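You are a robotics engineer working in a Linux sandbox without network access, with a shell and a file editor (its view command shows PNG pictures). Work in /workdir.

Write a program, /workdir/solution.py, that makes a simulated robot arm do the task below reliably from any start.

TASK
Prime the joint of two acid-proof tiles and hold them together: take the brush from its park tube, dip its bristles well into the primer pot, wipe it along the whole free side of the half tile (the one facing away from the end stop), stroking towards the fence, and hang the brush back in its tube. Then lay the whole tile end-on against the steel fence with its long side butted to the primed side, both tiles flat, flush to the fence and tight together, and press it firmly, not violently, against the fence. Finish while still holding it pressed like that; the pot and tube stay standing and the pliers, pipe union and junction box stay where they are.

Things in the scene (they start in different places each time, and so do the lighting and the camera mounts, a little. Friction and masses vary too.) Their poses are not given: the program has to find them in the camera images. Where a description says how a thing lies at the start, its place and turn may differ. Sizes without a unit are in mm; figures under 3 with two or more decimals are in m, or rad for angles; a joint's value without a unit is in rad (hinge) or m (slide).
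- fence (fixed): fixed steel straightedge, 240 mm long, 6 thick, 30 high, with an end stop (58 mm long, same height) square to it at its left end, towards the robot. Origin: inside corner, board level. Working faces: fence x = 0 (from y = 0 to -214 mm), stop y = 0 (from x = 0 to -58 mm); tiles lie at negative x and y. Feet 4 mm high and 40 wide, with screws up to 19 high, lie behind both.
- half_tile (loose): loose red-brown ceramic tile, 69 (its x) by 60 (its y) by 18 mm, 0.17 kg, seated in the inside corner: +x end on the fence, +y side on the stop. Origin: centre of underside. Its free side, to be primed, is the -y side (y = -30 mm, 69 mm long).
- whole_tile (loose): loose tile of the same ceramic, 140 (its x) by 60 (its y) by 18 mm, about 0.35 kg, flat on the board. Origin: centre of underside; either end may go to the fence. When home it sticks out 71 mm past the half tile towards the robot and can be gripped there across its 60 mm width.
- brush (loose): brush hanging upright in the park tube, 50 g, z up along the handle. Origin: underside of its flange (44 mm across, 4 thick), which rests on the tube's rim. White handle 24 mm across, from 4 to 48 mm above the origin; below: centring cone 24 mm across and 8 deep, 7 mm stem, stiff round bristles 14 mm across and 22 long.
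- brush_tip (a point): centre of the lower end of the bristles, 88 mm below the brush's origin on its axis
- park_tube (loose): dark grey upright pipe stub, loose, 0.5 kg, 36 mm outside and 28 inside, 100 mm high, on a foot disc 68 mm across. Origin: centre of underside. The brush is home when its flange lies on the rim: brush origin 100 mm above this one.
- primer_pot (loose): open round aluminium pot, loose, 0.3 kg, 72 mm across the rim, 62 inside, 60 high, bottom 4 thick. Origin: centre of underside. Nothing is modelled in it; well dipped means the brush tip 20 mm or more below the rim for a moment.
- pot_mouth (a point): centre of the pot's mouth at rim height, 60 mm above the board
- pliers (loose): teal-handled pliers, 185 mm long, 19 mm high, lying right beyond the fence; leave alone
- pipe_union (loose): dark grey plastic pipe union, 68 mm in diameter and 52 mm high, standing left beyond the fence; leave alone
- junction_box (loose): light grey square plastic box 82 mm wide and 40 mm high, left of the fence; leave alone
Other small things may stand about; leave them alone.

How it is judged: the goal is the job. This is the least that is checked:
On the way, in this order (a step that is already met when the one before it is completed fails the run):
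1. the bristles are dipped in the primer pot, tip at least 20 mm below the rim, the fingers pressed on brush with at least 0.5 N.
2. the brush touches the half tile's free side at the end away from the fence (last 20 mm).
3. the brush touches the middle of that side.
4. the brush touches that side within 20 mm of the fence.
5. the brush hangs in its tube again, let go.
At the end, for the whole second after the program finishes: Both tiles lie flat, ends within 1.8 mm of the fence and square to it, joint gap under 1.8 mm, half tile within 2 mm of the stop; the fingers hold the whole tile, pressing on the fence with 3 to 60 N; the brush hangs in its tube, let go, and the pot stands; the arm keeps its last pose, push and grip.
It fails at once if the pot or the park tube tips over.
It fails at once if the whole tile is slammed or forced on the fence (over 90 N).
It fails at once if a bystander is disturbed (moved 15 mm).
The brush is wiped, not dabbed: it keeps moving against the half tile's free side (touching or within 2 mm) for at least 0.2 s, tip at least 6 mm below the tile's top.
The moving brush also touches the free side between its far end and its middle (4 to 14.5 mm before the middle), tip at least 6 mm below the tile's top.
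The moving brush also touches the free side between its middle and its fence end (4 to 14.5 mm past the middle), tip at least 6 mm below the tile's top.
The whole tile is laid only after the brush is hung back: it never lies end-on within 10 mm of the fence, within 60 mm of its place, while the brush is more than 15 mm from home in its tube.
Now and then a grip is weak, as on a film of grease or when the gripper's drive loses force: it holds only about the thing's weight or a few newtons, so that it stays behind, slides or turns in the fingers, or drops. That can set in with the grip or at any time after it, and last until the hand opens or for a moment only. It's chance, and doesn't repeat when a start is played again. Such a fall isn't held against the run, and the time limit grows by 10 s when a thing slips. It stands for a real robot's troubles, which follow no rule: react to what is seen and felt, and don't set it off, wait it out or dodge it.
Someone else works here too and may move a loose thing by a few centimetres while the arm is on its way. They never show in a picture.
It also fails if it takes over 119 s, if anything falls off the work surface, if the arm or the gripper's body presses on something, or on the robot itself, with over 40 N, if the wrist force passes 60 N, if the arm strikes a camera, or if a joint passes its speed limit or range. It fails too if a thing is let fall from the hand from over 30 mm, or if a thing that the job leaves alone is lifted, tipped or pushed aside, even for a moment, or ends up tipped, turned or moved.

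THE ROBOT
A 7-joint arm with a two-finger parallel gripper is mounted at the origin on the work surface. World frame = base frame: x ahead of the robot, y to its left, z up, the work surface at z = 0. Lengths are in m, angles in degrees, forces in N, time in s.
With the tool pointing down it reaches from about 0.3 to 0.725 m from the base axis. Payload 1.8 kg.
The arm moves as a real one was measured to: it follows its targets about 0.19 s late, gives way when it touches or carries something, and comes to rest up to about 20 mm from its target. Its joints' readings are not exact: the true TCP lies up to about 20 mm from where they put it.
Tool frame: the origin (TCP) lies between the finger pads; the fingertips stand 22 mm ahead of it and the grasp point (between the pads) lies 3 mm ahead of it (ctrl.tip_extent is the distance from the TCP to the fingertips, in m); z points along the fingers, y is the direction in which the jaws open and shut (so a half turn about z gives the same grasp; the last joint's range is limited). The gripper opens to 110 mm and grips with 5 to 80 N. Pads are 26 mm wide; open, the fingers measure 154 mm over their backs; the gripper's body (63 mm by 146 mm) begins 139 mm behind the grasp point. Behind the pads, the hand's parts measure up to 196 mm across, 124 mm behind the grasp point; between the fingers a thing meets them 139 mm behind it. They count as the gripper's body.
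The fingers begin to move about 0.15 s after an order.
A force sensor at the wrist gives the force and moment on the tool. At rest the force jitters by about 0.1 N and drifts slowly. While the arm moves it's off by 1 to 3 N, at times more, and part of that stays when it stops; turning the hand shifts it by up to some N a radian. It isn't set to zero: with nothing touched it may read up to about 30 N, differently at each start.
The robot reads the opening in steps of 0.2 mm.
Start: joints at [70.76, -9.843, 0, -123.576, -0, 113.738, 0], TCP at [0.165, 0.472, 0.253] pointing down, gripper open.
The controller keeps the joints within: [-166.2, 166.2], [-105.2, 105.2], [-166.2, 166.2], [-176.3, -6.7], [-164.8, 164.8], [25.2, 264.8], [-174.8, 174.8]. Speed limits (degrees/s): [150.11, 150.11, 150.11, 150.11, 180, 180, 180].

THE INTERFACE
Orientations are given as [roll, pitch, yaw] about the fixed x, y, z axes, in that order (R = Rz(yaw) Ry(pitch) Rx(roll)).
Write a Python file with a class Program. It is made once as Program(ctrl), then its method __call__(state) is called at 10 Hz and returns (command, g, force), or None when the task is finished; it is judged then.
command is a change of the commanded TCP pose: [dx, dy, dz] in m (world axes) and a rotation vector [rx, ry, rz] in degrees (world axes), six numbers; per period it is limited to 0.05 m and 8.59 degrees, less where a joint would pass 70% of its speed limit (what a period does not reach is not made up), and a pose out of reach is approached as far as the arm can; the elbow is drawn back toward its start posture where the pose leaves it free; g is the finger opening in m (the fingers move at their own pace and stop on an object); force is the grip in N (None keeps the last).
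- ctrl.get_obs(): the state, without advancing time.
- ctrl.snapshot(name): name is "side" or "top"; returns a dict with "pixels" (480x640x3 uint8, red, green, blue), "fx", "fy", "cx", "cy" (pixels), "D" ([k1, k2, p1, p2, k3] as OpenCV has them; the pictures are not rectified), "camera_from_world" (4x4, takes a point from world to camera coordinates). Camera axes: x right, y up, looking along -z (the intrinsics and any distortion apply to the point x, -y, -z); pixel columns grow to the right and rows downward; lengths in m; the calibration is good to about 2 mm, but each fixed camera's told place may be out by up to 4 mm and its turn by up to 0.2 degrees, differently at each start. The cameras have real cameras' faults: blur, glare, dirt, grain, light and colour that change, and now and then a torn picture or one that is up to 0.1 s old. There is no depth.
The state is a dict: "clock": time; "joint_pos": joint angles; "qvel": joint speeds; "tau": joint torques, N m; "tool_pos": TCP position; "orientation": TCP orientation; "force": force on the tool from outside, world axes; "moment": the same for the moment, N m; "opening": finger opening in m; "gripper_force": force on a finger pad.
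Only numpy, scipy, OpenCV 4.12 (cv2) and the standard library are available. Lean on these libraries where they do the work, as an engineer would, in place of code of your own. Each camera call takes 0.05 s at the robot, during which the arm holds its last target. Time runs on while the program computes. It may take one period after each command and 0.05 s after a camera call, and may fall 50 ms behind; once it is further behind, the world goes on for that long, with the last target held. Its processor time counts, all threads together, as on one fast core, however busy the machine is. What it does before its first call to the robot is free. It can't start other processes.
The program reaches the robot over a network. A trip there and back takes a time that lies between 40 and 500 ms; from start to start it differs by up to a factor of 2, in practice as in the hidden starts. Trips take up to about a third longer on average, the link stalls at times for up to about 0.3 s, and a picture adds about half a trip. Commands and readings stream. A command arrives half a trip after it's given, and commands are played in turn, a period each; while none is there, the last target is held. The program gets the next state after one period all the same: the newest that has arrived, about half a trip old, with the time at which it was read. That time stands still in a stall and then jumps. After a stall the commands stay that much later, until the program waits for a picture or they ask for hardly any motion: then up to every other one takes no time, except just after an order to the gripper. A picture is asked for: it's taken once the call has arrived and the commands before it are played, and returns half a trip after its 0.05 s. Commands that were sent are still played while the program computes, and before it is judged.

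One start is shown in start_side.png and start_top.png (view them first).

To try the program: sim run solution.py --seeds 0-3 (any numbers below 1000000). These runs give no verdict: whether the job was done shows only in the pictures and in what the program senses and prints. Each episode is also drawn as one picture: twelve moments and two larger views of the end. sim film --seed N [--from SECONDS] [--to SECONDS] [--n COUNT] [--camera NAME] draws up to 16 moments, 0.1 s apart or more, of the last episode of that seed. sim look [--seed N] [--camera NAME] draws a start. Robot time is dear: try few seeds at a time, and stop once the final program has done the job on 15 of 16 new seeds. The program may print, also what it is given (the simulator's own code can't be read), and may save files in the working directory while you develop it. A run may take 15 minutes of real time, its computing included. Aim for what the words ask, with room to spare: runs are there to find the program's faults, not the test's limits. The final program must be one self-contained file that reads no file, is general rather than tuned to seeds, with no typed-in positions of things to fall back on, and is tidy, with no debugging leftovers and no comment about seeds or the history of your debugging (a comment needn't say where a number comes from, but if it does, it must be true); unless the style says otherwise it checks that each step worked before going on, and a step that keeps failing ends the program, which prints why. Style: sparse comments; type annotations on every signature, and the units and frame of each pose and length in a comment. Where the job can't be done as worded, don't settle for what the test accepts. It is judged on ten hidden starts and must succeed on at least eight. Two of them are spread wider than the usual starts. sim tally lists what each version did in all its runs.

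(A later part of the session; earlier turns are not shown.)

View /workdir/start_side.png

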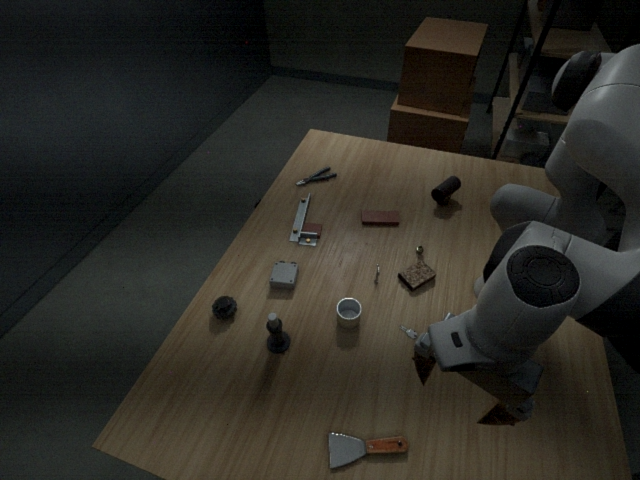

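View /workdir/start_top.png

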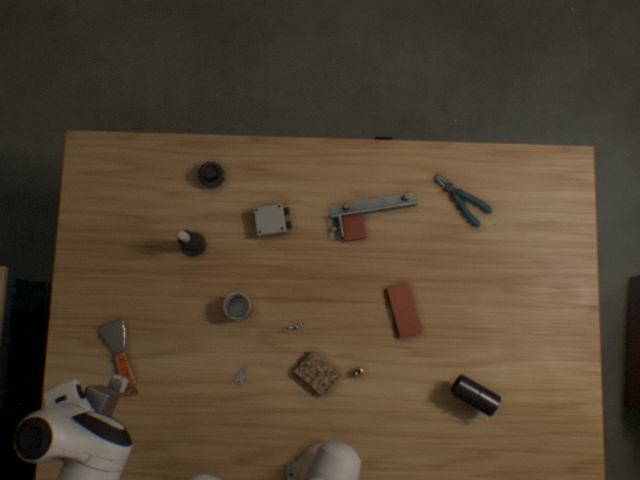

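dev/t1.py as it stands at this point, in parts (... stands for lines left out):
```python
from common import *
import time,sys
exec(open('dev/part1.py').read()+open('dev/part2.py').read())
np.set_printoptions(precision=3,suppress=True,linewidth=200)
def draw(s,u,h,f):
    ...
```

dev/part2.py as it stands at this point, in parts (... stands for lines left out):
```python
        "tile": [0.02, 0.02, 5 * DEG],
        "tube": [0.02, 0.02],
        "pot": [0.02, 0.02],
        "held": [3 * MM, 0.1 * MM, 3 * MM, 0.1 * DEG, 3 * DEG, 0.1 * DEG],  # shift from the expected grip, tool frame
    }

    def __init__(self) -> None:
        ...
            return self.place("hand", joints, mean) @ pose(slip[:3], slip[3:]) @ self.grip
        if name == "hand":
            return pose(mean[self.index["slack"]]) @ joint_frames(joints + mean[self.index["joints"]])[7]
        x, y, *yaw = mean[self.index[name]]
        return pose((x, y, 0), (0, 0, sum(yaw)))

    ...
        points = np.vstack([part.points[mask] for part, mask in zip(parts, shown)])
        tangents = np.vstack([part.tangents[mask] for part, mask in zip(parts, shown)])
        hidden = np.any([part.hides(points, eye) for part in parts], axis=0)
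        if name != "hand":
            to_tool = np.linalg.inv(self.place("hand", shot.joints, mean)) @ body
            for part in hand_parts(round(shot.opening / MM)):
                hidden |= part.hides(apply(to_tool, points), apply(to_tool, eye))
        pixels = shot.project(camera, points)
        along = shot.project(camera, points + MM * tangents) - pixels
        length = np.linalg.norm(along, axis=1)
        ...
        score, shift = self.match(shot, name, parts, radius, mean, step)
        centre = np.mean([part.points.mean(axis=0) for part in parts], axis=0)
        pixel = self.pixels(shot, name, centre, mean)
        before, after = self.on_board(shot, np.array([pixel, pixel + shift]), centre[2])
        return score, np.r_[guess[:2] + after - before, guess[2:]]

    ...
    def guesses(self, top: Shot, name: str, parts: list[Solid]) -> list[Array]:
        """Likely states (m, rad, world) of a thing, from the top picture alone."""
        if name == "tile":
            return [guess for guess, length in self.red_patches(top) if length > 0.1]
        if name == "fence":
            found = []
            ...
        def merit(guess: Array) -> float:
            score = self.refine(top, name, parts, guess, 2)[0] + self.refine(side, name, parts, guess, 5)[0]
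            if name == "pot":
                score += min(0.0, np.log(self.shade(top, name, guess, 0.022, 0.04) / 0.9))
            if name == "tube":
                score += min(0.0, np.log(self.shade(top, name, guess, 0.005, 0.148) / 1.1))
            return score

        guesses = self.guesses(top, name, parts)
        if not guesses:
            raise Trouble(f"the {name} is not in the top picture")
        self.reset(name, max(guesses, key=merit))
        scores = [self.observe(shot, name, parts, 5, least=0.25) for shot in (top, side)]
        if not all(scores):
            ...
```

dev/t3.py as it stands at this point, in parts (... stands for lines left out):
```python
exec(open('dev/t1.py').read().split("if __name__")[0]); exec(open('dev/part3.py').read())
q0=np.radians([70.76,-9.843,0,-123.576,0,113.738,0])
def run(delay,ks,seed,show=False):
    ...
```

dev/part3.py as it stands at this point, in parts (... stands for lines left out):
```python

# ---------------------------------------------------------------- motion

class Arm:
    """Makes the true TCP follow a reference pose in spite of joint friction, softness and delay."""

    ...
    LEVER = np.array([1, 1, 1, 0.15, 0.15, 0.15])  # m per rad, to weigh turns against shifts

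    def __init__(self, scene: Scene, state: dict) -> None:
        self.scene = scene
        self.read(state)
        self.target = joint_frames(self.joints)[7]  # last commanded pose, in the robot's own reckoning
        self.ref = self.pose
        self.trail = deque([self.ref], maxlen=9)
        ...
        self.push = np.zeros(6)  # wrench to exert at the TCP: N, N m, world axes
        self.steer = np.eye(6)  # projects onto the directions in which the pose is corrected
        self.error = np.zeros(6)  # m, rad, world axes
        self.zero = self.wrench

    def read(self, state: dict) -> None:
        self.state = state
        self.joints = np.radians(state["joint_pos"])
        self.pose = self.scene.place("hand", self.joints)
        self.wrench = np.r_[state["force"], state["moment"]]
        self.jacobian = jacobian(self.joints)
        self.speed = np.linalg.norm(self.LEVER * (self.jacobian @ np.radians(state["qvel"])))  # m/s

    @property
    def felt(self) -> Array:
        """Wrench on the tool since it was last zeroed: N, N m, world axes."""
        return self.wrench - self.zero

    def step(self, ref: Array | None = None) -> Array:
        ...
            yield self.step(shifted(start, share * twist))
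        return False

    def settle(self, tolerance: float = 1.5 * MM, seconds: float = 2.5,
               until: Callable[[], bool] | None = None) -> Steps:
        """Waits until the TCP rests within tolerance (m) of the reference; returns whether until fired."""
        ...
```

```bash
cd /workdir; python3 - <<'E'
s=open('dev/part2.py').read()
s=s.replace('''        "held": [3 * MM, 0.1 * MM, 3 * MM, 0.1 * DEG, 3 * DEG, 0.1 * DEG],  # shift from the expected grip, tool frame
''','''        "held": [6 * MM, 0.1 * MM, 6 * MM, 0.1 * DEG, 6 * DEG, 0.1 * DEG],  # shift from the expected grip, tool frame
        "brush": [0.015] * 3 + [15 * DEG] * 2,  # fallen: middle of the handle (world), heading, tilt from upright
''')
s=s.replace('''        x, y, *yaw = mean''','''        if name == "brush":
            *middle, heading, tilt = mean[self.index["brush"]]
            return pose(middle, (0, 0, heading)) @ pose((0, 0, 0), (0, tilt, 0)) @ pose((0, 0, -0.026))
        x, y, *yaw = mean''')
s=s.replace('''        if name != "hand":
            to_tool = np.linalg.inv(self.place("hand", shot.joints, mean)) @ body
            for part in hand_parts(round(shot.opening / MM)):
                hidden |= part.hides(apply(to_tool, points), apply(to_tool, eye))
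''','''        for other, screens in (("hand", hand_parts(round(shot.opening / MM))), ("fence", FENCE)):
            to_other = np.linalg.inv(self.place(other, shot.joints, mean)) @ body
            if other != name and np.linalg.norm(to_other[:3, 3]) < 0.3:
                there = apply(to_other, points), apply(to_other, eye)
                hidden |= np.any([part.hides(*there) for part in screens], axis=0)
''')
s=s.replace('''        guesses = self.guesses(top, name, parts)
''','''        guesses = self.guesses(top, name, parts)
        if name == "pot":
            guesses = [guess for guess in guesses if np.linalg.norm(guess - self.get("tube")) > 0.05]
''').replace("0.022, 0.04) / 0.9","0.022, 0.04) / 0.8")
s+='''
    def find_fallen_brush(self, top: Shot, side: Shot, earlier: Shot) -> None:
        """Looks for the white handle where the top picture has changed, then for the way the brush lies."""
        change = np.log(top.colour[..., 2] / earlier.colour[..., 2])
        change -= cv2.blur(change, (61, 61))
        whiteness = top.colour[..., 2] / cv2.blur(top.colour[..., 2], (61, 61))
        salience = cv2.GaussianBlur(np.minimum(change, np.log(whiteness) + 0.2), (0, 0), 2.5)
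        rows, columns = np.nonzero((salience == cv2.dilate(salience, np.ones((15, 15)))) & (salience > 0.1))
        peaks = np.c_[columns, rows][np.argsort(-salience[rows, columns])]
        peaks = [peak for peak in peaks if 0.3 < np.linalg.norm(self.on_board(top, peak, 0.02)) < 0.85]
        for peak in peaks[:4]:
            found = []
            for tilt, heading in product(np.radians([20, 35, 50, 65, 80, 103]), np.radians(range(0, 360, 15))):
                height = max(0.114 * np.cos(tilt) + 0.007 * np.sin(tilt), 0.017)  # m, with the brush on the board
                guess = np.r_[self.on_board(top, peak, height)[0], height, heading, tilt]
                found.append(self.refine(top, "brush", BRUSH, guess, 4))
            found.sort(key=lambda match: -match[0])
            merits = [score + self.refine(side, "brush", BRUSH, guess, 6)[0] for score, guess in found[:12]]
            if DEBUG: print("fallen", peak, found[np.argmax(merits)], max(merits))
            if max(merits) > 0.65:
                self.reset("brush", found[np.argmax(merits)][1])
                scores = [self.observe(shot, "brush", BRUSH, 5, least=0.25) for shot in (top, side, top, side)]
                if DEBUG: print(scores, self.get("brush"))
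                if min(scores[2:]) > 0.4:
                    return
        raise Trouble("the brush is nowhere to be seen")
'''
s=s.replace('''        before, after = self.on_board(shot, np.array([pixel, pixel + shift]), centre[2])''','''        height = apply(self.place(name, mean=mean), centre)[2]
        before, after = self.on_board(shot, np.array([pixel, pixel + shift]), height)''')
open('dev/part2.py','w').write(s)

s=open('dev/part3.py').read()
s=s.replace('''    LEVER =''','''    SAG = 1.5  # N of the hand's weight that the robot does not make up for
    LEVER =''')
s=s.replace("torque = 0.7 * self.FRICTION * self.lean + jac.T @ self.push","torque = 0.8 * self.FRICTION * self.lean + jac.T @ self.push + jac[2] * self.SAG")
s=s.replace('''        self.scene = scene
''','''        self.scene = scene
        self.wrenches: deque[Array] = deque(maxlen=3)
''').replace("        self.zero = self.wrench\n","        self.tare()\n")
s=s.replace('''        self.wrench = np.r_[state["force"], state["moment"]]
''','''        self.wrenches.append(np.r_[state["force"], state["moment"]])
''').replace("return self.wrench - self.zero",'''return self.wrenches[-1] - self.zero

    def tare(self) -> None:
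        self.zero = np.mean(self.wrenches, axis=0)''').replace("last zeroed","last tared")
a=s.index("    def yield_along"); b=s.index("    def step")
s=s[:a]+'''    def press(self, axes: Array, force: Array, point: Array, glide: Any = 0, twist: bool = False) -> Array:
        """One step of pressing, at a point (m, world), with force (N) along axes (rows, world).

        The force builds up only as fast as the contact answers. glide (m, world) is added to the reference.
        With twist the tool also turns about the vertical until the force acts through that point.
        """
        exerted = self.zero - np.mean(self.wrenches, axis=0)
        wanted = np.minimum(force, axes @ exerted[:3] + 2.0) @ axes
        self.push += 0.25 * (wrench_at(wanted, point - self.pose[:3, 3]) - self.push)
        free = block_diag(axes.T @ axes, np.diag([0, 0, float(twist)]))
        self.steer = np.eye(6) - free
        creep = np.clip((force - axes @ exerted[:3]) * 0.2 * MM, -0.8 * MM, 0.8 * MM) @ axes
        turn = twist * np.clip((self.push[5] - exerted[5]) * 0.2 * DEG, -0.1 * DEG, 0.1 * DEG)
        return self.step(shifted(self.ref, np.r_[creep + glide, 0, 0, turn]))

'''+s[b:]
s=s.replace("tolerance: float = 1.5 * MM, seconds: float = 2.5","tolerance: float = 2 * MM, seconds: float = 2.0")
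s=s.replace('''class Arm:''','''def wrench_at(force: Array, lever: Array) -> Array:
    """Wrench at the TCP of a force (N) that acts at lever (m) from it; world axes."""
    return np.r_[force, np.cross(lever, force)]


class Arm:''')
open('dev/part3.py','w').write(s)
E
cat > dev/part4.py <<'E'


# ---------------------------------------------------------------- the job

UP = np.array([0.0, 0, 1])
TIP = np.array([0, 0, -0.088])  # m, brush frame
CARRY = 0.13  # m, height of the brush tip above the board while travelling
TILE_HOME = pose((-0.07, -0.09, 0))  # the whole tile's place, fence frame
TILE_GRIP = 0.027  # m from the whole tile's centre towards the robot
TILE_WEIGHT = 3.4  # N
SQUEEZE = 60.0  # N


def wrapped(angle: float) -> float:
    return (angle + np.pi) % (2 * np.pi) - np.pi


class Program:
    def __init__(self, ctrl: Any) -> None:
        self.ctrl = ctrl
        self.scene = Scene()
        self.arm: Arm | None = None
        self.opening, self.squeeze = 0.07, SQUEEZE  # m, N
        self.watch: tuple[float, float] | None = None  # least opening (m) and pad force (N) of a sound grip
        self.dipped = self.wiped = False
        self.steps = self.job()

    def __call__(self, state: dict) -> tuple[Array, float, float] | None:
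        if self.arm is None:
            self.arm = Arm(self.scene, state)
        self.arm.read(state)
        try:
            if self.watch and (state["opening"] < self.watch[0] or state["gripper_force"] < self.watch[1]):
                command = self.steps.throw(Trouble("the grip gave way"))
            else:
                command = next(self.steps)
        except StopIteration:
            return None
        except Trouble as trouble:
            self.say(f"giving up: {trouble}")
            return None
        return command, self.opening, self.squeeze

    def say(self, text: str) -> None:
        print(f"{self.arm.state['clock']:5.1f} s  {text}")

    def job(self) -> Steps:
        yield from self.insist(self.survey)
        yield from self.insist(self.calibrate)
        yield from self.insist(self.prime, self.mend_brush)
        yield from self.insist(self.lay, self.set_tile_down)

    def insist(self, step: Callable[[], Steps], remedy: Callable[[], Steps] | None = None, tries: int = 4) -> Steps:
        """Runs a step until it works, with the remedy after each failure."""
        for left in reversed(range(tries)):
            try:
                return (yield from step())
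            except Trouble as trouble:
                self.watch = None
                if not left:
                    raise
                self.say(f"{step.__name__}: {trouble}")
            self.arm.rest()
            yield from self.arm.wait(0.2)
            if remedy:
                yield from self.insist(remedy, tries=3)

    # ---- looking

    def shoot(self, camera: str = "side") -> Shot:
        data = self.ctrl.snapshot(camera)
        self.arm.read(self.ctrl.get_obs())
        self.arm.trail.extend([self.arm.ref] * 3)
        return Shot(camera, data, self.arm.state)

    def see_hand(self, shot: Shot, radius: float) -> float:
        return self.scene.observe(shot, "hand", hand_parts(round(shot.opening / MM)), radius, least=0.35)

    def look(self) -> Shot:
        """A side picture, with the hand's place brought up to date."""
        for _ in range(2):
            shot = self.shoot()
            self.scene.reset("slack")
            if self.see_hand(shot, 5):
                break
        self.arm.read(self.arm.state)
        return shot

    def relocate(self, shot: Shot, name: str, parts: list[Solid]) -> float:
        """Finds a loose thing again; returns how far (m) it is from where it was."""
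        scene = self.scene
        before = scene.get(name)
        turns = [(0, 0, turn * DEG) for turn in range(-28, 29, 4)] if name == "tile" else [0]
        for attempt in range(3):
            shot = self.shoot() if attempt else shot
            scene.reset(name)
            score = scene.observe(shot, name, parts, 26, turns, least=0.42)
            if score:
                moved = float(np.linalg.norm(scene.get(name)[:2] - before[:2]))
                if DEBUG: self.say(f"  {name} {score:.2f} {(scene.get(name) - before) * 1e3}")
                if moved > 8 * MM:
                    self.say(f"the {name} has moved by {moved / MM:.0f} mm")
                return moved
        raise Trouble(f"lost sight of the {name}")

    def see_held(self, shot: Shot, parts: list[Solid]) -> tuple[float, float]:
        """Measures how the held thing sits; returns how far it slid (m) and turned (rad) since the last look."""
        scene = self.scene
        before = scene.get("held")
        for attempt, span in enumerate((8, 44, 44)):
            shot = self.shoot() if attempt == 2 else shot
            scene.reset("held")
            turns = [(0, 0, 0, 0, turn * DEG, 0) for turn in range(-span, span + 1, 4)]
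            score = scene.observe(shot, "held", parts, 13, turns, least=0.35 if attempt else 0.45)
            if score:
                change = scene.get("held") - before
                if DEBUG: self.say(f"  held {score:.2f} {scene.get('held')[[0, 2, 4]] * (1e3, 1e3, 57.3)}")
                return float(np.linalg.norm(change[:3])), abs(change[4])
        raise Trouble("nothing shows in the fingers")

    def survey(self) -> Steps:
        self.scene = self.arm.scene = Scene()
        self.first_top, side = self.shoot("top"), self.shoot()
        if not self.see_hand(side, 20):
            raise Trouble("the hand does not show in the side picture")
        for name, parts in (("fence", FENCE), ("tile", TILE), ("tube", PARKED), ("pot", POT)):
            self.scene.find(self.first_top, side, name, parts)
        self.arm.read(self.arm.state)
        self.arm.rest()
        self.aside = self.arm.pose  # from here the arm hides nothing
        self.yaw = self.scene.get("fence")[2]
        yield self.arm.step()

    def calibrate(self) -> Steps:
        """Shows the fingers to both cameras."""
        tilted = pose((0.53, 0.17, 0.23), (0, -32 * DEG, 0)) @ down((0, 0, 0), 0)  # m, world
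        yield from self.arm.move(tilted, 0.4)
        yield from self.arm.settle(0.02)
        self.scene.reset("slack")
        if not all(self.see_hand(self.shoot(camera), 10) for camera in ("side", "top")):
            raise Trouble("the hand does not show in both pictures")

    def stand_aside(self) -> Generator[Array, None, tuple[Shot, Shot]]:
        """Clears the view; returns a top and a side picture."""
        yield from self.rise(0.22)
        yield from self.arm.move(self.aside, 0.4)
        yield from self.arm.settle(0.02)
        return self.shoot("top"), self.shoot()

    # ---- handling

    def held(self, mean: Array | None = None) -> Array:
        return self.scene.place("held", self.arm.joints, mean)

    def hand_for(self, goal: Array) -> Array:
        """The tool pose that puts the held thing at this pose."""
        return goal @ np.linalg.inv(self.held()) @ self.scene.place("hand", self.arm.joints)

    def rise(self, height: float, speed: float = 0.2) -> Steps:
        """Moves straight up to a TCP height (m, world)."""
        if height > self.arm.ref[2, 3]:
            yield from self.arm.move(pose(UP * (height - self.arm.ref[2, 3])) @ self.arm.ref, speed)

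    def fingers(self, opening: float) -> Steps:
        """Moves the fingers gently to an opening (m) and waits until they are there or on a thing."""
        self.watch = None
        start = self.arm.state["opening"]
        for self.opening in np.linspace(start, opening, 2 + int(abs(opening - start) / 0.012))[1:]:
            yield self.arm.step()
        for _ in range(15):
            state = self.arm.state
            if abs(state["opening"] - opening) < 3 * MM or (opening < start and state["gripper_force"] > SQUEEZE / 2):
                break
            yield self.arm.step()

    def grasp(self, thing: Array, width: float) -> Steps:
        """Closes the fingers on a thing of this width (m) whose y axis lies along the jaws."""
        self.squeeze = SQUEEZE
        yield from self.fingers(width - 0.012)
        self.opening = 0.0
        yield from self.arm.wait(0.2)
        state = self.arm.state
        if abs(state["opening"] - width + 3 * MM) > 5 * MM or state["gripper_force"] < SQUEEZE / 2:
            raise Trouble(f"poor grip: {state['opening'] / MM:.0f} mm, {state['gripper_force']:.0f} N")
        local = np.linalg.inv(self.arm.pose) @ thing
        pitch = np.arctan2(-local[0, 2], -local[2, 2])
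        self.scene.grip = pose(local[:3, 3] * (1, 0, 1), (0, pitch, 0)) @ down((0, 0, 0), 0)
        self.scene.reset("held", 0)
        self.watch = (width - 0.01, SQUEEZE / 2)

    def guarded(self, goal: Array, speed: float, force: float) -> Generator[Array, None, bool]:
        """Moves to a tool pose; stops and returns True if a force (N) opposes the move."""
        arm = self.arm
        direction = between(arm.ref, goal)[:3]
        direction /= max(np.linalg.norm(direction), 1e-9)

        def opposed() -> bool:
            return -arm.felt[:3] @ direction > force

        stopped = (yield from arm.move(goal, speed, opposed)) or (yield from arm.settle(4 * MM, 0.8, opposed))
        if stopped:
            arm.rest()
        return stopped

    def touch(self, shift: Array, force: float = 2.0) -> Generator[Array, None, bool]:
        """Feels its way along a shift (m, world); returns whether it met something."""
        self.arm.tare()
        return (yield from self.guarded(pose(shift) @ self.arm.ref, 0.015, force))

    def approach(self, name: str, parts: list[Solid], goal: Callable[[], Array],
                 tolerance: float) -> Generator[Array, None, Shot]:
        """Goes to a tool pose that depends on a loose thing, following it if it moves by over tolerance (m)."""
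        for _ in range(4):
            yield from self.arm.move(goal(), 0.15)
            yield from self.arm.settle(0.008)
            shot = self.look()
            if self.relocate(shot, name, parts) < tolerance:
                return shot
        raise Trouble(f"the {name} does not keep still")

    # ---- priming

    def prime(self) -> Steps:
        if not self.watch:
            if self.wiped:
                return
            yield from self.take_brush()
        if not self.dipped:
            yield from self.dip()
        if not self.wiped:
            yield from self.wipe()
        yield from self.hang()

    def tip(self, mean: Array | None = None) -> Array:
        """The held brush's tip (m, world)."""
        return apply(self.held(mean), TIP)

    def tip_at(self, xy: Array, height: float, yaw: float | None = None) -> Array:
        """The tool pose that holds the brush upright with its tip here (m, world)."""
        return self.hand_for(pose(np.r_[xy[:2], height] - TIP, (0, 0, self.yaw if yaw is None else yaw)))

    def lift_brush(self, speed: float = 0.2) -> Steps:
        yield from self.rise(self.arm.pose[2, 3] + CARRY - self.tip()[2], speed)

    def take_brush(self) -> Steps:
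        arm, scene = self.arm, self.scene
        self.opening = 0.07

        def over(height: float) -> Array:  # m, TCP above the board
            return down((*scene.get("tube"), height), self.yaw)

        yield from arm.move(over(0.2), 0.35)
        yield from self.approach("tube", PARKED, lambda: over(0.19), 0.01)
        arm.tare()
        if (yield from self.guarded(over(0.13), 0.08, 5.0)):
            raise Trouble("the fingers struck something")
        yield from arm.settle()
        if self.relocate(self.look(), "tube", PARKED) > 3 * MM:
            raise Trouble("the brush is not between the fingers")
        yield from self.grasp(pose((*scene.get("tube"), 0.1)), 0.024)
        yield from self.lift_brush(0.12)
        yield from arm.settle(0.01)
        self.check_brush(self.look())
        self.say("brush taken")

    def check_brush(self, shot: Shot) -> None:
        slid, turned = self.see_held(shot, BRUSH)
        if slid > 6 * MM or turned > 4 * DEG:
            raise Trouble(f"the brush slipped by {slid / MM:.0f} mm and {turned / DEG:.0f} degrees")

    def dip(self) -> Steps:
        arm, scene = self.arm, self.scene
        yield from arm.move(self.tip_at(scene.get("pot"), CARRY))
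        shot = yield from self.approach("pot", POT, lambda: self.tip_at(scene.get("pot"), 0.085), 0.012)
        self.check_brush(shot)
        arm.tare()
        if (yield from self.guarded(self.tip_at(scene.get("pot"), 0.013), 0.08, 4.0)) and self.tip()[2] > 0.03:
            raise Trouble("the brush struck the pot")
        # The pot's bottom, 4 mm above the board, tells the tip's height.
        if (yield from self.touch(-0.02 * UP)) and abs(self.tip()[2] - 0.004) < 4 * MM:
            if DEBUG: self.say(f"pot bottom {self.tip()[2] * 1e3 - 4:.1f}")
            scene.constrain(lambda mean: self.tip(mean)[2] - 0.004, MM)
        self.relocate(self.shoot(), "pot", POT)
        tip = self.tip()
        if tip[2] > 0.025 or np.linalg.norm(tip[:2] - scene.get("pot")) > 0.032:
            raise Trouble("the bristles are not in the pot")
        self.dipped = True
        self.say(f"brush dipped {(0.06 - tip[2]) / MM:.0f} mm below the rim")
        yield from self.lift_brush(0.15)

    def wipe(self) -> Steps:
        arm, scene = self.arm, self.scene
        start, end, side, height = -0.064, -0.008, -0.067, 0.005  # m, of the tip, fence frame

        def beside(x: float, y: float, z: float) -> Array:  # m, of the tip, fence frame
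            return self.tip_at(apply(scene.place("fence"), (x, y, 0)), z)

        def tip() -> Array:  # m, fence frame
            return apply(np.linalg.inv(scene.place("fence")), self.tip())

        yield from arm.move(beside(start, side - 0.012, CARRY), 0.35)
        yield from arm.move(beside(start, side - 0.012, 0.035), 0.2)
        yield from arm.settle(0.008)
        shot = self.look()
        self.check_brush(shot)
        scene.observe(shot, "fence", FENCE, 2)
        yield from arm.move(beside(start, side - 0.008, height), 0.05)
        yield from arm.settle()
        along, across = scene.place("fence")[:3, :2].T
        if not (yield from self.touch(0.02 * across, 1.2)) or abs(tip()[1] - side) > 6 * MM:
            raise Trouble("the brush did not meet the half tile's side")
        if DEBUG: self.say(f"side {tip() * 1e3}")
        arm.ref = beside(start, tip()[1], height)
        for _ in range(8):
            yield arm.press(across[None], np.array([2.0]), self.tip())
        stroke = []  # tip x, y, z (m, fence frame) and side force (N)
        goal = beside(end + 0.003, side, height)
        for _ in range(60):
            glide = np.clip(between(arm.ref, goal)[:3] @ along, 0, 2 * MM) * along
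            yield arm.press(across[None], np.array([2.8]), self.tip(), glide)
            stroke.append([*tip(), -arm.felt[:3] @ across])
            if tip()[0] > end - MM or (tip()[0] > end - 5 * MM and -arm.felt[:3] @ along > 2.5):
                break
        x, _, z, force = np.transpose(stroke)
        if DEBUG: self.say(f"stroke {len(x)} {np.array(stroke)[::4].T * [[1e3], [1e3], [1e3], [1]]}")
        arm.rest()
        self.check_brush(self.look())
        if x[0] > start + 6 * MM or x[-1] < end - 5 * MM or z.max() > 0.0105 or np.mean(force > 0.5) < 0.9:
            raise Trouble("the stroke did not cover the side")
        self.wiped = True
        self.say(f"side wiped from {-x[0] / MM:.0f} to {-x[-1] / MM:.0f} mm off the fence, tip {z.min() / MM:.0f} to "
                 f"{z.max() / MM:.0f} mm above the board, {force.min():.1f} to {force.max():.1f} N")
        yield from arm.move(beside(end - 0.01, side - 0.012, 0.02), 0.08)
        yield from self.lift_brush()

    def hang(self, yaw: float | None = None) -> Steps:
        arm, scene = self.arm, self.scene

        def over(height: float) -> Array:  # m, tip above the board
            return self.tip_at(scene.get("tube"), height, yaw)

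        yield from arm.move(over(CARRY), 0.35)
        shot = yield from self.approach("tube", TUBE, lambda: over(CARRY), 0.01)
        self.see_held(shot, BRUSH)
        if yaw is not None:
            scene.observe(self.shoot("top"), "held", BRUSH, 3)
        yield from arm.move(over(0.112), 0.06)
        yield from arm.settle(2.5 * MM)
        arm.tare()
        if not (yield from self.guarded(over(0.02), 0.06, 3.0)):
            yield from self.touch(-0.02 * UP)
        if DEBUG: self.say(f"rim {(self.held()[:3, 3] - (*scene.get('tube'), 0.1)) * 1e3}")
        if self.held()[2, 3] > 0.115:
            raise Trouble("the brush does not go into the tube")
        yield from self.fingers(0.07)
        yield from arm.move(arm.ref @ pose((0, 0, -0.06)), 0.15)
        yield from arm.settle(0.015)
        if not self.brush_is_home():
            raise Trouble("the brush does not hang in the tube")
        self.say("brush hung back")

    def brush_is_home(self) -> bool:
        for _ in range(2):
            shot = self.shoot()
            try:
                self.relocate(shot, "tube", PARKED)
            except Trouble:
                return False
            if self.scene.match(shot, "tube", PARKED[2:], 1)[0] > 0.45:
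                return True
        return False

    def mend_brush(self) -> Steps:
        """Ends with the brush held soundly or hanging in its tube."""
        arm, scene = self.arm, self.scene
        yield from arm.settle(0.02)
        holding = self.opening == 0 and 0.014 < arm.state["opening"] < 0.028
        tube = scene.get("tube")
        if holding and np.linalg.norm(self.tip()[:2] - tube) < 0.012 and self.tip()[2] < 0.035:
            holding = False
        if holding:
            self.watch = (0.014, 0.0)
            self.see_held(self.look(), BRUSH)
            if self.tip()[2] < 0.025 and np.linalg.norm(self.tip()[:2] - scene.get("pot")) > 0.04:
                yield from arm.move(pose(apply(pose(rotvec=(0, 0, self.yaw)), (-0.005, -0.008, 0.01))) @ arm.ref, 0.08)
            yield from self.lift_brush(0.12)
            yield from arm.settle(0.02)
            slid, turned = self.see_held(self.look(), BRUSH)
            grip = np.linalg.inv(self.held()) @ arm.pose  # tool in the brush frame
            if (arm.state["gripper_force"] > SQUEEZE / 2 and slid < 3 * MM and turned < 2 * DEG
                    and grip[2, 3] < 0.045 and grip[2, 2] < -np.cos(5 * DEG)):
                self.watch = (0.014, SQUEEZE / 2)
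            else:
                yield from self.hang(None if grip[2, 2] < -np.cos(25 * DEG) else self.slanted_yaw(grip))
            return
        if arm.state["opening"] < 0.014:
            yield from self.rise(0.19)
        yield from self.fingers(0.07)
        yield from self.rise(0.19)
        yield from arm.settle(0.02)
        if not self.brush_is_home():
            yield from self.fetch_brush()

    def slanted_yaw(self, grip: Array) -> float:
        """The brush's yaw (rad, world) that suits the arm at the tube; grip is the tool in the brush frame."""
        x, y = self.scene.get("tube")
        return wrapped(np.arctan2(y, x) + 50 * DEG + (np.pi if grip[0, 2] < 0 else 0))

    def fetch_brush(self) -> Steps:
        """Picks up a fallen brush with the hand aslant, turns it upright and hangs it in the tube."""
        arm, scene = self.arm, self.scene
        top, side = yield from self.stand_aside()
        scene.find_fallen_brush(top, side, self.first_top)
        *middle, heading, tilt = scene.get("brush")
        if tilt < 0:
            heading, tilt = heading + np.pi, -tilt
        self.say(f"the brush has fallen and leans by {tilt / DEG:.0f} degrees")
        bearing = np.arctan2(middle[1], middle[0])
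        flip = np.pi * (abs(wrapped(heading - bearing)) > 125 * DEG)
        yaw = bearing + wrapped(heading + flip - bearing)
        axis = scene.place("brush")[:3, 2]
        for slant in np.arange(min(tilt, 40 * DEG), -DEG, -5 * DEG):
            tool = pose(middle, (0, 0, heading)) @ pose(rotvec=(0, slant, 0)) @ down((0, 0, 0), flip)
            # The fingertips pass the handle's axis as far as the flange and the board allow.
            skew = tilt - slant
            tips = middle + axis * (0.013 * np.sin(skew) - 0.018 + 0.012 * np.sin(skew)) + tool[:3, 2] * 0.014 * np.sin(skew)
            tips -= tool[:3, 2] * max(0.0, 0.003 + 0.013 * np.sin(slant) - tips[2]) / np.cos(slant)
            tool[:3, 3] = tips - tool[:3, 2] * self.ctrl.tip_extent
            if np.linalg.norm(apply(tool, (0, 0, -TOOL_LENGTH)) - (0, 0, LINKS[0][1])) < 0.76:
                break
        if tilt - slant > 85 * DEG:
            raise Trouble("the fallen brush is out of reach")
        self.opening = 0.05
        ready = tool @ pose((0, 0, -0.06))
        yield from self.swing(ready[:2, 3], yaw)
        yield from arm.move(pose(UP * (0.2 - ready[2, 3])) @ ready)
        yield from arm.move(ready, 0.2)
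        yield from arm.settle(0.004)
        self.look()
        arm.tare()
        yield from self.guarded(tool, 0.05, 4.0)
        yield from arm.settle()
        yield from self.grasp(scene.place("brush"), 0.024)
        yield from self.rise(0.25)
        goal_yaw = self.slanted_yaw(np.linalg.inv(scene.grip))
        x, y = scene.get("tube")
        bearing = np.arctan2(y, x)
        yield from arm.move(down(arm.ref[:3, 3], yaw))
        yield from self.swing((x, y), bearing + wrapped(goal_yaw - bearing))
        yield from self.hang(goal_yaw)

    def swing(self, xy: Sequence[float], yaw: float) -> Steps:
        """Travels high up to xy (m, world) and turns to yaw (rad) within the last joint's range."""
        start = self.arm.ref
        bearing = np.arctan2(start[1, 3], start[0, 3])
        now = bearing + wrapped(np.arctan2(start[1, 0], start[0, 0]) - bearing)
        if abs(yaw - now) > 170 * DEG:
            yield from self.arm.move(down((*(start[:2, 3] + xy) / 2, 0.25), (now + yaw) / 2), 0.4)
        yield from self.arm.move(down((*xy, 0.25), yaw), 0.4)

    # ---- laying

    def lay(self) -> Steps:
        yield from self.take_tile()
        if np.linalg.norm(self.tile_offset()[:2]) > 0.04 or abs(self.tile_offset()[5]) > 8 * DEG:
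            yield from self.carry_tile()
        yield from self.seat_tile()

    def tile_offset(self, tile: Array | None = None) -> Array:
        """How far the whole tile is from its place: m, rad, fence axes."""
        return between(TILE_HOME, np.linalg.inv(self.scene.place("fence")) @ (self.held() if tile is None else tile))

    def tile_at(self, x: float, y: float, z: float) -> Array:
        """The tool pose that holds the tile square, this far (m, fence axes) from its place."""
        return self.hand_for(self.scene.place("fence") @ pose((x, y, z)) @ TILE_HOME)

    def take_tile(self) -> Steps:
        arm, scene = self.arm, self.scene
        self.opening = 0.095

        def over(height: float) -> Array:  # m, TCP above the board
            return scene.place("tile") @ down((-TILE_GRIP, 0, height), 0)

        if np.linalg.norm(between(arm.ref, over(0))[:2]) > 0.1:
            yield from self.rise(0.21)
            yield from arm.move(over(0.21), 0.4)
        yield from self.approach("tile", TILE, lambda: over(0.065), 0.01)
        arm.tare()
        if (yield from self.guarded(over(0.031), 0.08, 5.0)):
            raise Trouble("the fingers struck something")
        fingertips = (0, 0, self.ctrl.tip_extent)  # m, tool frame
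        if not (yield from self.touch(-0.02 * UP)) or abs(apply(arm.pose, fingertips)[2]) > 7 * MM:
            raise Trouble("the fingers did not meet the board beside the tile")
        if DEBUG: self.say(f"board {apply(arm.pose, fingertips)[2] * 1e3:.1f}")
        scene.constrain(lambda mean: apply(scene.place("hand", arm.joints, mean), fingertips)[2], 0.7 * MM)
        yield from arm.move(over(self.ctrl.tip_extent + 4 * MM), 0.04)
        yield from arm.wait(0.4)
        yield from arm.settle(2.5 * MM)
        if self.relocate(self.look(), "tile", TILE) > 6 * MM:
            raise Trouble("the tile is not between the fingers")
        arm.tare()
        yield from self.grasp(scene.place("tile"), 0.06)
        self.say("tile taken")

    def check_tile(self) -> None:
        """The grip as it was made is known better than a picture can tell, so the picture only checks it."""
        scene = self.scene
        shot = self.look()
        kept = scene.mean.copy(), scene.cov.copy()
        slid, turned = self.see_held(shot, TILE)
        scene.mean, scene.cov = kept
        if slid > 6 * MM or turned > 3 * DEG or -self.arm.felt[2] < TILE_WEIGHT / 3:
            raise Trouble(f"the tile slipped by {slid / MM:.0f} mm and {turned / DEG:.0f} degrees")

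    def carry_tile(self) -> Steps:
        arm = self.arm
        arm.push = wrench_at(TILE_WEIGHT * UP, self.held()[:3, 3] - arm.pose[:3, 3])
        yield from self.rise(arm.ref[2, 3] + 0.042, 0.08)
        yield from arm.settle(0.015)
        self.check_tile()
        x, y = self.tile_offset()[:2]
        if x > -0.025 and y < -0.19:
            yield from arm.move(self.tile_at(-0.025, -0.19, 0.042), 0.2)  # round the fence's free end
        yield from arm.move(self.tile_at(-0.025, -0.02, 0.042), 0.2)
        yield from arm.move(self.tile_at(-0.016, -0.012, 0.015), 0.1)
        yield from arm.settle(0.008)
        self.check_tile()

    def seat_tile(self) -> Steps:
        arm, scene = self.arm, self.scene
        fence = scene.place("fence")
        axes = fence[:3, :3].T * [[1], [1], [-1]]  # towards the fence, the half tile and the board
        joint = apply(fence, (-0.045, -0.09, 0.007))  # m, world: where the forces should act

        def exerted() -> Array:  # N along the axes
            return axes @ (arm.zero - np.mean(arm.wrenches, axis=0))[:3]

        def bear(force: Sequence[float], done: Callable[[], bool], fault: str) -> Steps:
            """Presses along the last len(force) axes (N) until done has held for a moment."""
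            streak = 0
            for k in range(80):
                yield arm.press(axes[-len(force):], np.array(force), joint, twist=len(force) == 3)
                if DEBUG and k % 5 == 4: self.say(f"  {self.tile_offset() * np.r_[[1e3] * 3, [57.3] * 3]} {exerted()} {arm.felt[3:] @ fence[:3, :3]}")
                if self.tile_offset()[0] > 7 * MM:
                    raise Trouble("the fingers slid along the tile")
                streak = streak + 1 if done() else 0
                if streak > 2:
                    return
            raise Trouble(fault)

        yield from arm.move(self.tile_at(-0.011, -0.007, min(self.tile_offset()[2], 0.002)), 0.05)
        yield from arm.settle(3 * MM, 1.0)
        yield from bear([3], lambda: exerted()[2] > 1, "the tile does not come down on the board")
        yield from bear([7, 3], lambda: exerted()[1] > 4.5 and self.tile_offset()[1] > -3 * MM,
                        "the tile does not reach the half tile")
        yield from bear([18, 7, 4], lambda: exerted()[0] > 16 and self.tile_offset()[0] > -5 * MM,
                        "the tile does not reach the fence")
        for _ in range(10):
            yield arm.press(axes, np.array([18, 7, 4]), joint, twist=True)
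        yield from arm.wait(0.3)
        self.relocate_seated()
        yield arm.step()
        felt = self.tile_offset()
        if exerted()[0] < 13 or abs(felt[0]) > 7 * MM or np.abs(felt[3:5]).max() > DEG or felt[2] > 2.5 * MM:
            raise Trouble("the tile is not pressed flat against the fence")
        self.say(f"done: pushing with {exerted()[0]:.0f} N towards the fence and {exerted()[1]:.0f} N towards the joint;"
                 f" by the joints the tile is off by {np.round(felt[:3] / MM, 1)} mm, {np.round(felt[3:] / DEG, 1)} degrees")

    def relocate_seated(self) -> None:
        """Checks in a picture that the tile lies in its place."""
        scene = self.scene
        home = scene.place("fence") @ TILE_HOME
        for _ in range(3):
            scene.reset("tile", (*home[:2, 3], self.yaw))
            score = scene.observe(self.shoot(), "tile", TILE, 4)
            seen = self.tile_offset(scene.place("tile"))
            if DEBUG: self.say(f"  seen {score:.2f} {seen[[0, 1, 5]] * (1e3, 1e3, 57.3)}")
            if score and np.abs(seen[:2]).max() < 3.5 * MM and abs(seen[5]) < 2.5 * DEG:
                return
        raise Trouble("the tile does not show in its place")

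    def set_tile_down(self) -> Steps:
        """Lets go of the tile on the board and finds it again."""
        arm, scene = self.arm, self.scene
        yield from arm.settle(0.02)
        if self.opening == 0:
            tile = self.held()
            scene.reset("tile", (*tile[:2, 3], np.arctan2(tile[1, 0], tile[0, 0])))
            if arm.state["opening"] > 0.045:
                low = pose(UP * (self.ctrl.tip_extent + 5 * MM - arm.ref[2, 3])) @ arm.ref
                if arm.ref[2, 3] - low[2, 3] > 6 * MM and (yield from self.guarded(low, 0.05, 1.5)):
                    self.squeeze = 5.0  # lets a tilted tile swing flat
                    yield from self.guarded(low, 0.04, 12.0)
            else:
                yield from self.rise(0.065)
        self.squeeze = SQUEEZE
        yield from self.fingers(0.095)
        yield from self.rise(0.065)
        yield from arm.settle(0.015)
        try:
            self.relocate(self.look(), "tile", TILE)
        except Trouble:
            top, side = yield from self.stand_aside()
            scene.find(top, side, "tile", TILE)
E
python3 - <<'E'
s=open('/workdir/dev/part2.py').read()
s=s.replace('''            return [guess for guess, length in self.red_patches(top) if length > 0.1]''','''            return [guess for guess, length in self.red_patches(top) if length > 0.1]''')
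E
sh dev/build.sh; sim run dev/dbg.py --seeds 3,6,8,9 > out2.txt; grep -vE "drawn" out2.txt | cut -c1-190
```

```text
seed 3: ran (78.48 s, 1.66 s of it while the program computed)
  peaks (forces smoothed over 0.04 s; joint_speed as a share of its limit): {'wrist_N': 24.07, 'joint_speed': 0.32}; upsets: ['primer_pot was moved 25 mm at 2.8 s']
  printed:
      8.4 s    tube 0.72 [0.68 0.26]
     10.9 s    tube 0.68 [-0.08  0.5 ]
     14.1 s    held 0.59 [-0.94 -1.16  0.61]
     14.1 s  brush taken
     17.8 s    pot 0.76 [-13.82  22.14]
     17.8 s  the pot has moved by 26 mm
     19.1 s    pot 0.69 [-0.46  0.41]
     19.1 s    held 0.58 [-1.1  -2.41 -0.78]
     22.1 s  pot bottom 2.3
     22.5 s    pot 0.76 [ 3.34 -0.56]
     22.5 s  brush dipped 56 mm below the rim
     28.4 s    held 0.50 [-1.68 -0.91  0.84]
     32.2 s  side [-61.67 -68.05   5.89]
     36.3 s  stroke 33 [[-61.76 -61.6  -56.04 -48.21 -40.53 -32.21 -24.18 -16.7   -8.64]
     [-68.15 -67.72 -67.52 -67.48 -67.48 -67.49 -67.43 -67.35 -67.23]
     [  5.77   5.82   5.54   4.93   4.67   4.66   4.78   4.9    4.96]
     [  1.21   2.43   3.1    2.73   2.79   2.38   1.99   1.72   2.29]]
     36.7 s    held 0.47 [-2.11 -1.13  1.83]
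     36.7 s  side wiped from 62 to 9 mm off the fence, tip 5 to 6 mm above the board, 1.2 to 3.1 N
     41.2 s    tube 0.72 [-0.27  0.5 ]
     41.2 s    held 0.54 [-1.66 -0.89  0.26]
     45.6 s  rim [ 1.19 -0.07  1.27]
     48.2 s    tube 0.72 [ 1.28 -0.81]
     48.2 s  brush hung back
     54.1 s    tile 0.66 [ 0.12 -0.56 -0.56]
     56.8 s  board -0.2
     59.3 s    tile 0.61 [ 0.44 -0.04  0.6 ]
     60.4 s  tile taken
     62.9 s    held 0.66 [-1.31  0.45  0.48]
     65.7 s    held 0.69 [-1.75  1.61  0.38]
     67.6 s    [-9.46 -7.9   3.11 -0.03 -0.32 -0.14] [-0.04 -0.31 -2.72] [-0.01  0.08  0.02]
     68.1 s    [-10.34  -6.38   0.3   -0.09  -0.05  -0.01] [ 0.53 -0.19  0.78] [ 0.04  0.22 -0.02]
     68.9 s    [-10.49  -6.34   0.1   -0.08  -0.03  -0.01] [ 1.76 -0.88  7.9 ] [ 0.11  0.57 -0.03]
     69.4 s    [-10.47  -6.16   0.1   -0.13  -0.02   0.03] [1.55 1.78 7.73] [-0.59  0.43 -0.09]
     69.9 s    [-9.6  -2.51  0.15 -0.14 -0.01  0.35] [0.56 3.39 5.64] [-0.9   0.11 -0.04]
     70.4 s    [-9.59 -1.2   0.15 -0.11  0.01  0.21] [-0.4   6.31  3.68] [-2.2  -0.08 -0.17]
     70.9 s    [-9.88 -0.96  0.16 -0.16  0.04 -0.05] [-0.67  8.22  3.16] [-2.8  -0.15 -0.28]
     71.4 s    [-9.81 -0.99  0.16 -0.16  0.08 -0.05] [0.31 8.3  3.38] [-2.69  0.24 -0.26]
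     71.9 s    [-9.75 -1.02 -0.03 -0.06  0.48 -0.05] [2.94 7.44 4.86] [-2.55  1.05 -0.26]
     72.4 s    [-9.34 -1.04  0.07 -0.06  0.46  0.16] [4.95 7.94 4.69] [-2.8   1.51 -0.26]
     72.9 s    [-5.41 -1.21  0.26 -0.04  0.23  0.55] [5.49 7.76 2.04] [-2.77  1.59 -0.2 ]
     73.4 s    [ 2.57 -1.29  0.49 -0.06 -0.17  0.88] [8.23 7.3  5.36] [-2.45  3.16 -0.2 ]
     73.9 s    [ 2.61 -1.28  0.33 -0.04  0.42  0.95] [9.74 7.28 4.06] [-2.63  3.33 -0.28]
     74.4 s    [ 2.72 -1.3   0.25  0.01  0.75  0.96] [13.27  6.34  4.45] [-2.58  4.18 -0.27]
     74.9 s    [ 2.93 -1.27  0.32  0.02  0.72  0.95] [15.68  6.75  5.34] [-2.74  5.21 -0.22]
     76.9 s    seen 0.45 [ 0.66 -1.03  1.1 ]
     77.0 s  done: pushing with 22 N towards the fence and 6 N towards the joint; by the joints the tile is off by [ 3.5 -1.3  0.6] mm, [0.1 0.6 1. ] degrees
    /workdir/data/r_29022.pkl
seed 6: ran (114.33 s, 1.86 s of it while the program computed)
  peaks (forces smoothed over 0.04 s; joint_speed as a share of its limit): {'wrist_N': 21.47, 'joint_speed': 0.51}
  printed:
      8.9 s    tube 0.71 [-0.14 -0.02]
     11.4 s    tube 0.67 [-0.26  0.04]
     15.1 s    held 0.59 [ 0.42 -2.11  0.51]
     15.1 s  brush taken
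     15.3 s  prime: the grip gave way
     16.1 s    held 0.50 [-0.56 -2.39  0.56]
     16.7 s    held 0.51 [-0.51 -2.91  0.53]
     18.5 s    tube 0.67 [-0.08  0.73]
     18.5 s    held 0.52 [-0.15 -4.63 -0.05]
     24.5 s  rim [-0.28  0.21  1.02]
     27.7 s    tube 0.71 [ 0.41 -1.6 ]
     27.7 s  brush hung back
     29.9 s    tube 0.71 [-0.09  0.02]
     32.9 s    tube 0.65 [-0.17  0.01]
     36.3 s    held 0.55 [ 0.33 -1.36  0.3 ]
     36.3 s  brush taken
     40.6 s    pot 0.74 [ 0.25 -0.04]
     40.6 s    held 0.56 [-0.92 -2.71  1.2 ]
     43.5 s  pot bottom 1.7
     44.1 s    pot 0.76 [-1.55 -1.35]
     44.1 s  brush dipped 56 mm below the rim
     49.4 s    held 0.61 [-1.79 -1.93  1.35]
     52.6 s  side [-61.6  -65.26   5.37]
     56.8 s  stroke 34 [[-61.58 -61.52 -58.09 -49.45 -40.96 -32.74 -24.93 -17.21 -10.55]
     [-65.42 -65.02 -64.25 -64.06 -64.12 -64.38 -64.44 -64.36 -64.31]
     [  5.43   5.44   5.55   5.25   5.08   5.07   5.08   4.99   4.89]
     [  1.25   2.47   2.98   3.92   2.66   2.09   2.12   2.93   2.96]]
     57.4 s    held 0.41 [-1.87 -3.56  2.17]
     57.4 s  side wiped from 62 to 9 mm off the fence, tip 5 to 6 mm above the board, 1.2 to 3.9 N
     63.4 s    tube 0.67 [-0.28  1.02]
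     63.4 s    held 0.58 [-0.54 -1.86  0.2 ]
     69.1 s  rim [1.47 0.39 1.18]
     72.6 s    tube 0.71 [ 0.84 -0.32]
     72.6 s  brush hung back
     78.7 s    tile 0.69 [1.25 0.27 3.21]
     81.4 s  board 0.0
     84.5 s    tile 0.67 [ 0.13  0.61 -6.79]
     85.6 s  tile taken
     85.7 s  lay: the grip gave way
     88.5 s    tile 0.67 [-0.22 -0.01  4.55]
     89.6 s    tile 0.67 [-0.09 -0.04 -0.6 ]
     92.2 s  board 1.4
     93.7 s    tile 0.69 [0.5  0.28 2.61]
     94.8 s  tile taken
     96.7 s    held 0.65 [ 0.02 -0.54 -1.72]
    102.0 s    held 0.73 [-1.51  1.13 -0.71]
    103.8 s    [-12.39  -7.09   1.99   0.06   0.08  -0.11] [-0.01  0.34 -3.45] [-0.01  0.08 -0.08]
    104.3 s    [-12.18  -5.65  -0.27   0.07   0.12   0.08] [ 1.84 -0.22  0.75] [ 0.08  0.49 -0.17]
    105.1 s    [-12.28  -5.58  -0.6    0.07   0.15   0.1 ] [ 2.94 -1.26  7.97] [ 0.01  0.96 -0.16]
    105.6 s    [-12.25  -5.43  -0.63  -0.03   0.17   0.  ] [2.99 1.93 6.85] [-1.01  0.76 -0.1 ]
    106.1 s    [-11.42  -2.24  -0.6   -0.03   0.17  -0.12] [1.15 3.29 4.75] [-1.22  0.27 -0.17]
    106.6 s    [-10.95  -0.32  -0.57  -0.04   0.17   0.04] [1.84 5.92 3.8 ] [-2.36  0.54 -0.23]
    107.2 s    [-10.96  -0.16  -0.53  -0.07   0.07   0.07] [1.25 8.87 2.94] [-3.1   0.54 -0.29]
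    107.7 s    [-10.75  -0.21  -0.46  -0.09   0.04   0.08] [3.56 8.61 3.46] [-2.93  1.32 -0.29]
    108.2 s    [-8.27 -0.26 -0.37 -0.1  -0.04  0.14] [6.03 6.96 4.58] [-2.42  1.93 -0.36]
    108.7 s    [ 2.35 -0.28 -0.16 -0.12 -0.27  0.41] [5.21 6.36 1.95] [-2.09  2.2  -0.5 ]
    109.2 s    [ 2.37 -0.23 -0.32 -0.05  0.08  0.42] [7.7  6.73 3.48] [-2.39  2.69 -0.49]
    109.7 s    [ 2.58 -0.25 -0.43  0.01  0.38  0.44] [10.87  6.52  5.85] [-2.32  3.92 -0.5 ]
    110.2 s    [ 2.83 -0.27 -0.33 -0.    0.37  0.44] [13.81  6.33  6.52] [-2.27  4.79 -0.51]
    110.7 s    [ 3.24 -0.33 -0.1  -0.02  0.34  0.41] [16.89  6.43  3.4 ] [-2.4   5.87 -0.42]
    112.6 s    seen 0.57 [ 1.02  1.06 -0.06]
    112.7 s  done: pushing with 20 N towards the fence and 7 N towards the joint; by the joints the tile is off by [ 3.5 -0.4 -0. ] mm, [0.  0.3 0.3] degrees
    /workdir/data/r_29017.pkl
seed 8: stopped at 119.01 s: out of time (119.01 s, 2.1 s of it while the program computed)
  peaks (forces smoothed over 0.04 s; joint_speed as a share of its limit): {'wrist_N': 5.66, 'joint_speed': 0.39}; upsets: ['primer_pot was moved 16 mm at 9.8 s']
  printed:
      8.8 s    tube 0.66 [0.47 0.33]
     12.9 s    tube 0.65 [-0.06 -0.31]
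     16.1 s    held 0.44 [ 0.2  -2.14  0.76]
     16.1 s  brush taken
     19.8 s    pot 0.63 [8.13 7.19]
     19.8 s  the pot has moved by 11 mm
     19.8 s    held 0.59 [ 0.83 -3.37 -0.1 ]
     22.6 s  pot bottom 2.0
     23.0 s    pot 0.65 [ 0.31 -0.53]
     23.0 s  brush dipped 56 mm below the rim
     28.1 s    held 0.58 [ 0.41 -2.6   0.32]
     31.0 s  side [-61.73 -66.77   5.46]
     35.2 s  stroke 34 [[-61.81 -61.7  -56.61 -48.87 -41.08 -33.43 -25.52 -17.67  -9.98]
     [-67.04 -66.53 -66.01 -65.92 -65.97 -66.01 -66.05 -66.04 -65.98]
     [  5.45   5.44   5.99   5.77   5.48   5.23   5.07   5.     4.95]
     [  0.4    2.24   3.68   3.46   3.15   3.25   2.47   2.34   2.76]]
     35.6 s    held 0.50 [-1.75 -2.79  7.65]
     35.6 s  prime: the brush slipped by 2 mm and 7 degrees
     36.3 s    held 0.50 [-1.36 -2.57  7.6 ]
     38.8 s    held 0.49 [ 4.37 -1.86 -7.37]
     42.7 s    tube 0.64 [-0.39  0.76]
     42.7 s    held 0.37 [ 0.96 -4.47 -1.14]
     48.2 s  rim [ 1.28 -0.25  3.49]
     51.8 s    tube 0.60 [ 0.36 -0.28]
     51.8 s  brush hung back
     53.8 s    tube 0.61 [-0.2   0.02]
     57.6 s    tube 0.66 [ 0.35 -0.44]
     60.8 s    held 0.43 [-3.1  -1.92  7.92]
     60.8 s  prime: the brush slipped by 4 mm and 8 degrees
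     61.6 s    held 0.47 [-0.89 -2.84  0.68]
     62.1 s    held 0.46 [-0.75 -2.9   0.76]
     66.8 s    held 0.62 [-1.08 -1.55  1.08]
     70.5 s  side [-59.6  -66.88   6.35]
     75.7 s  stroke 44 [[-61.08 -60.98 -59.05 -51.73 -43.1  -35.36 -28.02 -20.06 -12.08 -10.4  -10.31]
     [-67.06 -66.55 -66.2  -66.09 -66.12 -66.16 -66.13 -66.06 -66.01 -65.99 -65.99]
     [  6.33   6.32   6.31   5.53   4.8    4.47   4.81   4.99   5.03   4.83   4.87]
     [  0.99   2.4    3.48   3.4    3.4    2.77   2.26   2.65   3.08   2.59   2.55]]
     76.1 s    held 0.45 [-4.74 -1.25  9.01]
     76.1 s  prime: the brush slipped by 4 mm and 8 degrees
     76.9 s    held 0.49 [-1.29 -1.14  1.3 ]
     79.4 s    held 0.49 [-0.2  -1.47  0.76]
     82.1 s    held 0.59 [-2.5   1.12  1.07]
     85.1 s  side [-59.8  -66.61   6.92]
     89.3 s  stroke 34 [[-59.98 -59.97 -57.7  -49.79 -42.17 -34.55 -26.87 -18.29 -10.18]
     [-66.55 -66.52 -66.49 -66.41 -66.13 -65.9  -65.85 -65.81 -65.78]
     [  6.93   6.93   6.76   5.75   5.15   4.88   4.78   4.79   4.86]
     [  1.85   2.35   2.37   2.03   3.25   3.33   3.64   3.56   2.79]]
     89.7 s    held 0.49 [-1.81 -1.36  0.54]
     89.7 s  side wiped from 60 to 8 mm off the fence, tip 5 to 7 mm above the board, 1.8 to 3.9 N
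     95.4 s    tube 0.66 [-0.51  0.62]
     95.4 s    held 0.44 [-0.58 -3.2  -1.45]
    100.7 s  rim [ 1.13 -0.05  3.03]
    103.1 s    tube 0.66 [ 1.59 -0.43]
    103.1 s  brush hung back
    109.4 s    tile 0.74 [ 0.62  1.31 -1.18]
    112.1 s  board -0.1
    115.1 s    tile 0.68 [-0.02 -0.4   1.66]
    116.3 s  tile taken
    118.4 s    held 0.64 [ 1.88 -1.91  0.41]
seed 9: ran (82.51 s, 1.33 s of it while the program computed)
  peaks (forces smoothed over 0.04 s; joint_speed as a share of its limit): {'wrist_N': 23.43, 'joint_speed': 0.34}; upsets: ['primer_pot was moved 22 mm at 19.0 s']
  printed:
      9.0 s    tube 0.67 [ 0.19 -0.86]
     13.2 s    tube 0.67 [0.55 0.39]
     16.8 s    held 0.61 [-0.38  0.87  0.06]
     16.8 s  brush taken
     19.8 s    pot 0.68 [-18.25 -10.34]
     19.8 s  the pot has moved by 21 mm
     21.5 s    pot 0.69 [-0.03 -0.03]
     21.5 s    held 0.49 [-0.34  0.12 -0.2 ]
     24.7 s  pot bottom 0.7
     25.2 s    pot 0.74 [ 0.58 -0.87]
     25.2 s  brush dipped 56 mm below the rim
     29.8 s    held 0.62 [-0.66  2.1   0.75]
     32.9 s  side [-63.78 -69.46   4.86]
     37.2 s  stroke 35 [[-63.72 -63.49 -55.36 -47.87 -40.17 -31.95 -24.04 -16.25 -10.41]
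     [-69.75 -69.74 -69.4  -69.22 -69.19 -69.2  -69.17 -69.11 -69.08]
     [  4.89   5.05   6.51   5.73   5.28   5.02   4.89   4.81   4.65]
     [  1.14   1.64   2.01   2.82   2.72   2.24   2.16   2.55   2.87]]
     37.9 s    held 0.54 [ 1.46 -0.11 -0.03]
     37.9 s  side wiped from 64 to 7 mm off the fence, tip 5 to 7 mm above the board, 0.9 to 3.2 N
     41.8 s    tube 0.70 [-0.28  0.31]
     41.8 s    held 0.59 [ 0.15  0.4  -0.05]
     46.8 s  rim [ 0.75  0.44 -0.58]
     49.8 s    tube 0.67 [ 0.47 -0.09]
     49.8 s  brush hung back
     56.4 s    tile 0.67 [ 0.47  0.12 -7.36]
     59.3 s  board -0.2
     62.6 s    tile 0.59 [0.26 0.12 1.51]
     63.7 s  tile taken
     65.6 s    held 0.52 [ 4.53  1.96 -0.01]
     70.1 s    held 0.70 [1.77 1.17 0.19]
     71.9 s    [-8.93 -8.14  3.27 -0.06 -0.24 -0.09] [ 0.46 -0.16 -2.84] [0.02 0.04 0.01]
     72.5 s    [-10.62  -7.03   0.04  -0.06   0.11   0.04] [0.45 0.02 0.81] [ 0.18  0.03 -0.03]
     73.2 s    [-10.68  -7.06  -0.15  -0.08   0.1   -0.04] [ 3.06  0.08 11.41] [0.25 0.83 0.19]
     73.8 s    [-10.62  -6.83  -0.08  -0.06   0.09  -0.13] [1.94 2.63 7.97] [-0.76  0.37 -0.01]
     74.3 s    [-10.29  -1.28  -0.05   0.05   0.09   0.26] [0.52 3.94 4.57] [-1.52  0.   -0.08]
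     75.0 s    [-10.72  -0.93  -0.04  -0.03   0.1    0.04] [-0.4   8.47  2.9 ] [-2.71 -0.15 -0.34]
     75.6 s    [-10.6   -0.95   0.    -0.06   0.1    0.06] [1.05 8.44 3.53] [-2.52  0.45 -0.37]
     76.0 s    [-10.12  -1.1    0.06  -0.08   0.08   0.11] [4.43 7.5  6.3 ] [-2.19  1.56 -0.2 ]
     76.6 s    [-2.96 -1.2   0.29 -0.09 -0.16  0.43] [4.13 6.73 3.05] [-2.14  1.25 -0.18]
     77.1 s    [-0.59 -1.23  0.14 -0.07  0.3   0.5 ] [6.38 6.74 1.93] [-2.13  2.06 -0.25]
     77.5 s    [-0.46 -1.25  0.07 -0.08  0.45  0.52] [9.58 6.62 5.09] [-2.06  3.13 -0.31]
     78.0 s    [-0.27 -1.23  0.13  0.03  0.44  0.53] [11.8   6.88  5.59] [-2.39  3.84 -0.3 ]
     78.6 s    [ 0.08 -1.24  0.3   0.    0.41  0.56] [14.85  6.76  3.18] [-2.25  5.01 -0.37]
     80.8 s    seen 0.52 [0.85 0.15 0.4 ]
     80.9 s  done: pushing with 21 N towards the fence and 7 N towards the joint; by the joints the tile is off by [ 0.5 -1.3  0.5] mm, [-0.   0.4  0.6] degrees
    /workdir/data/r_29019.pkl
4 run
```

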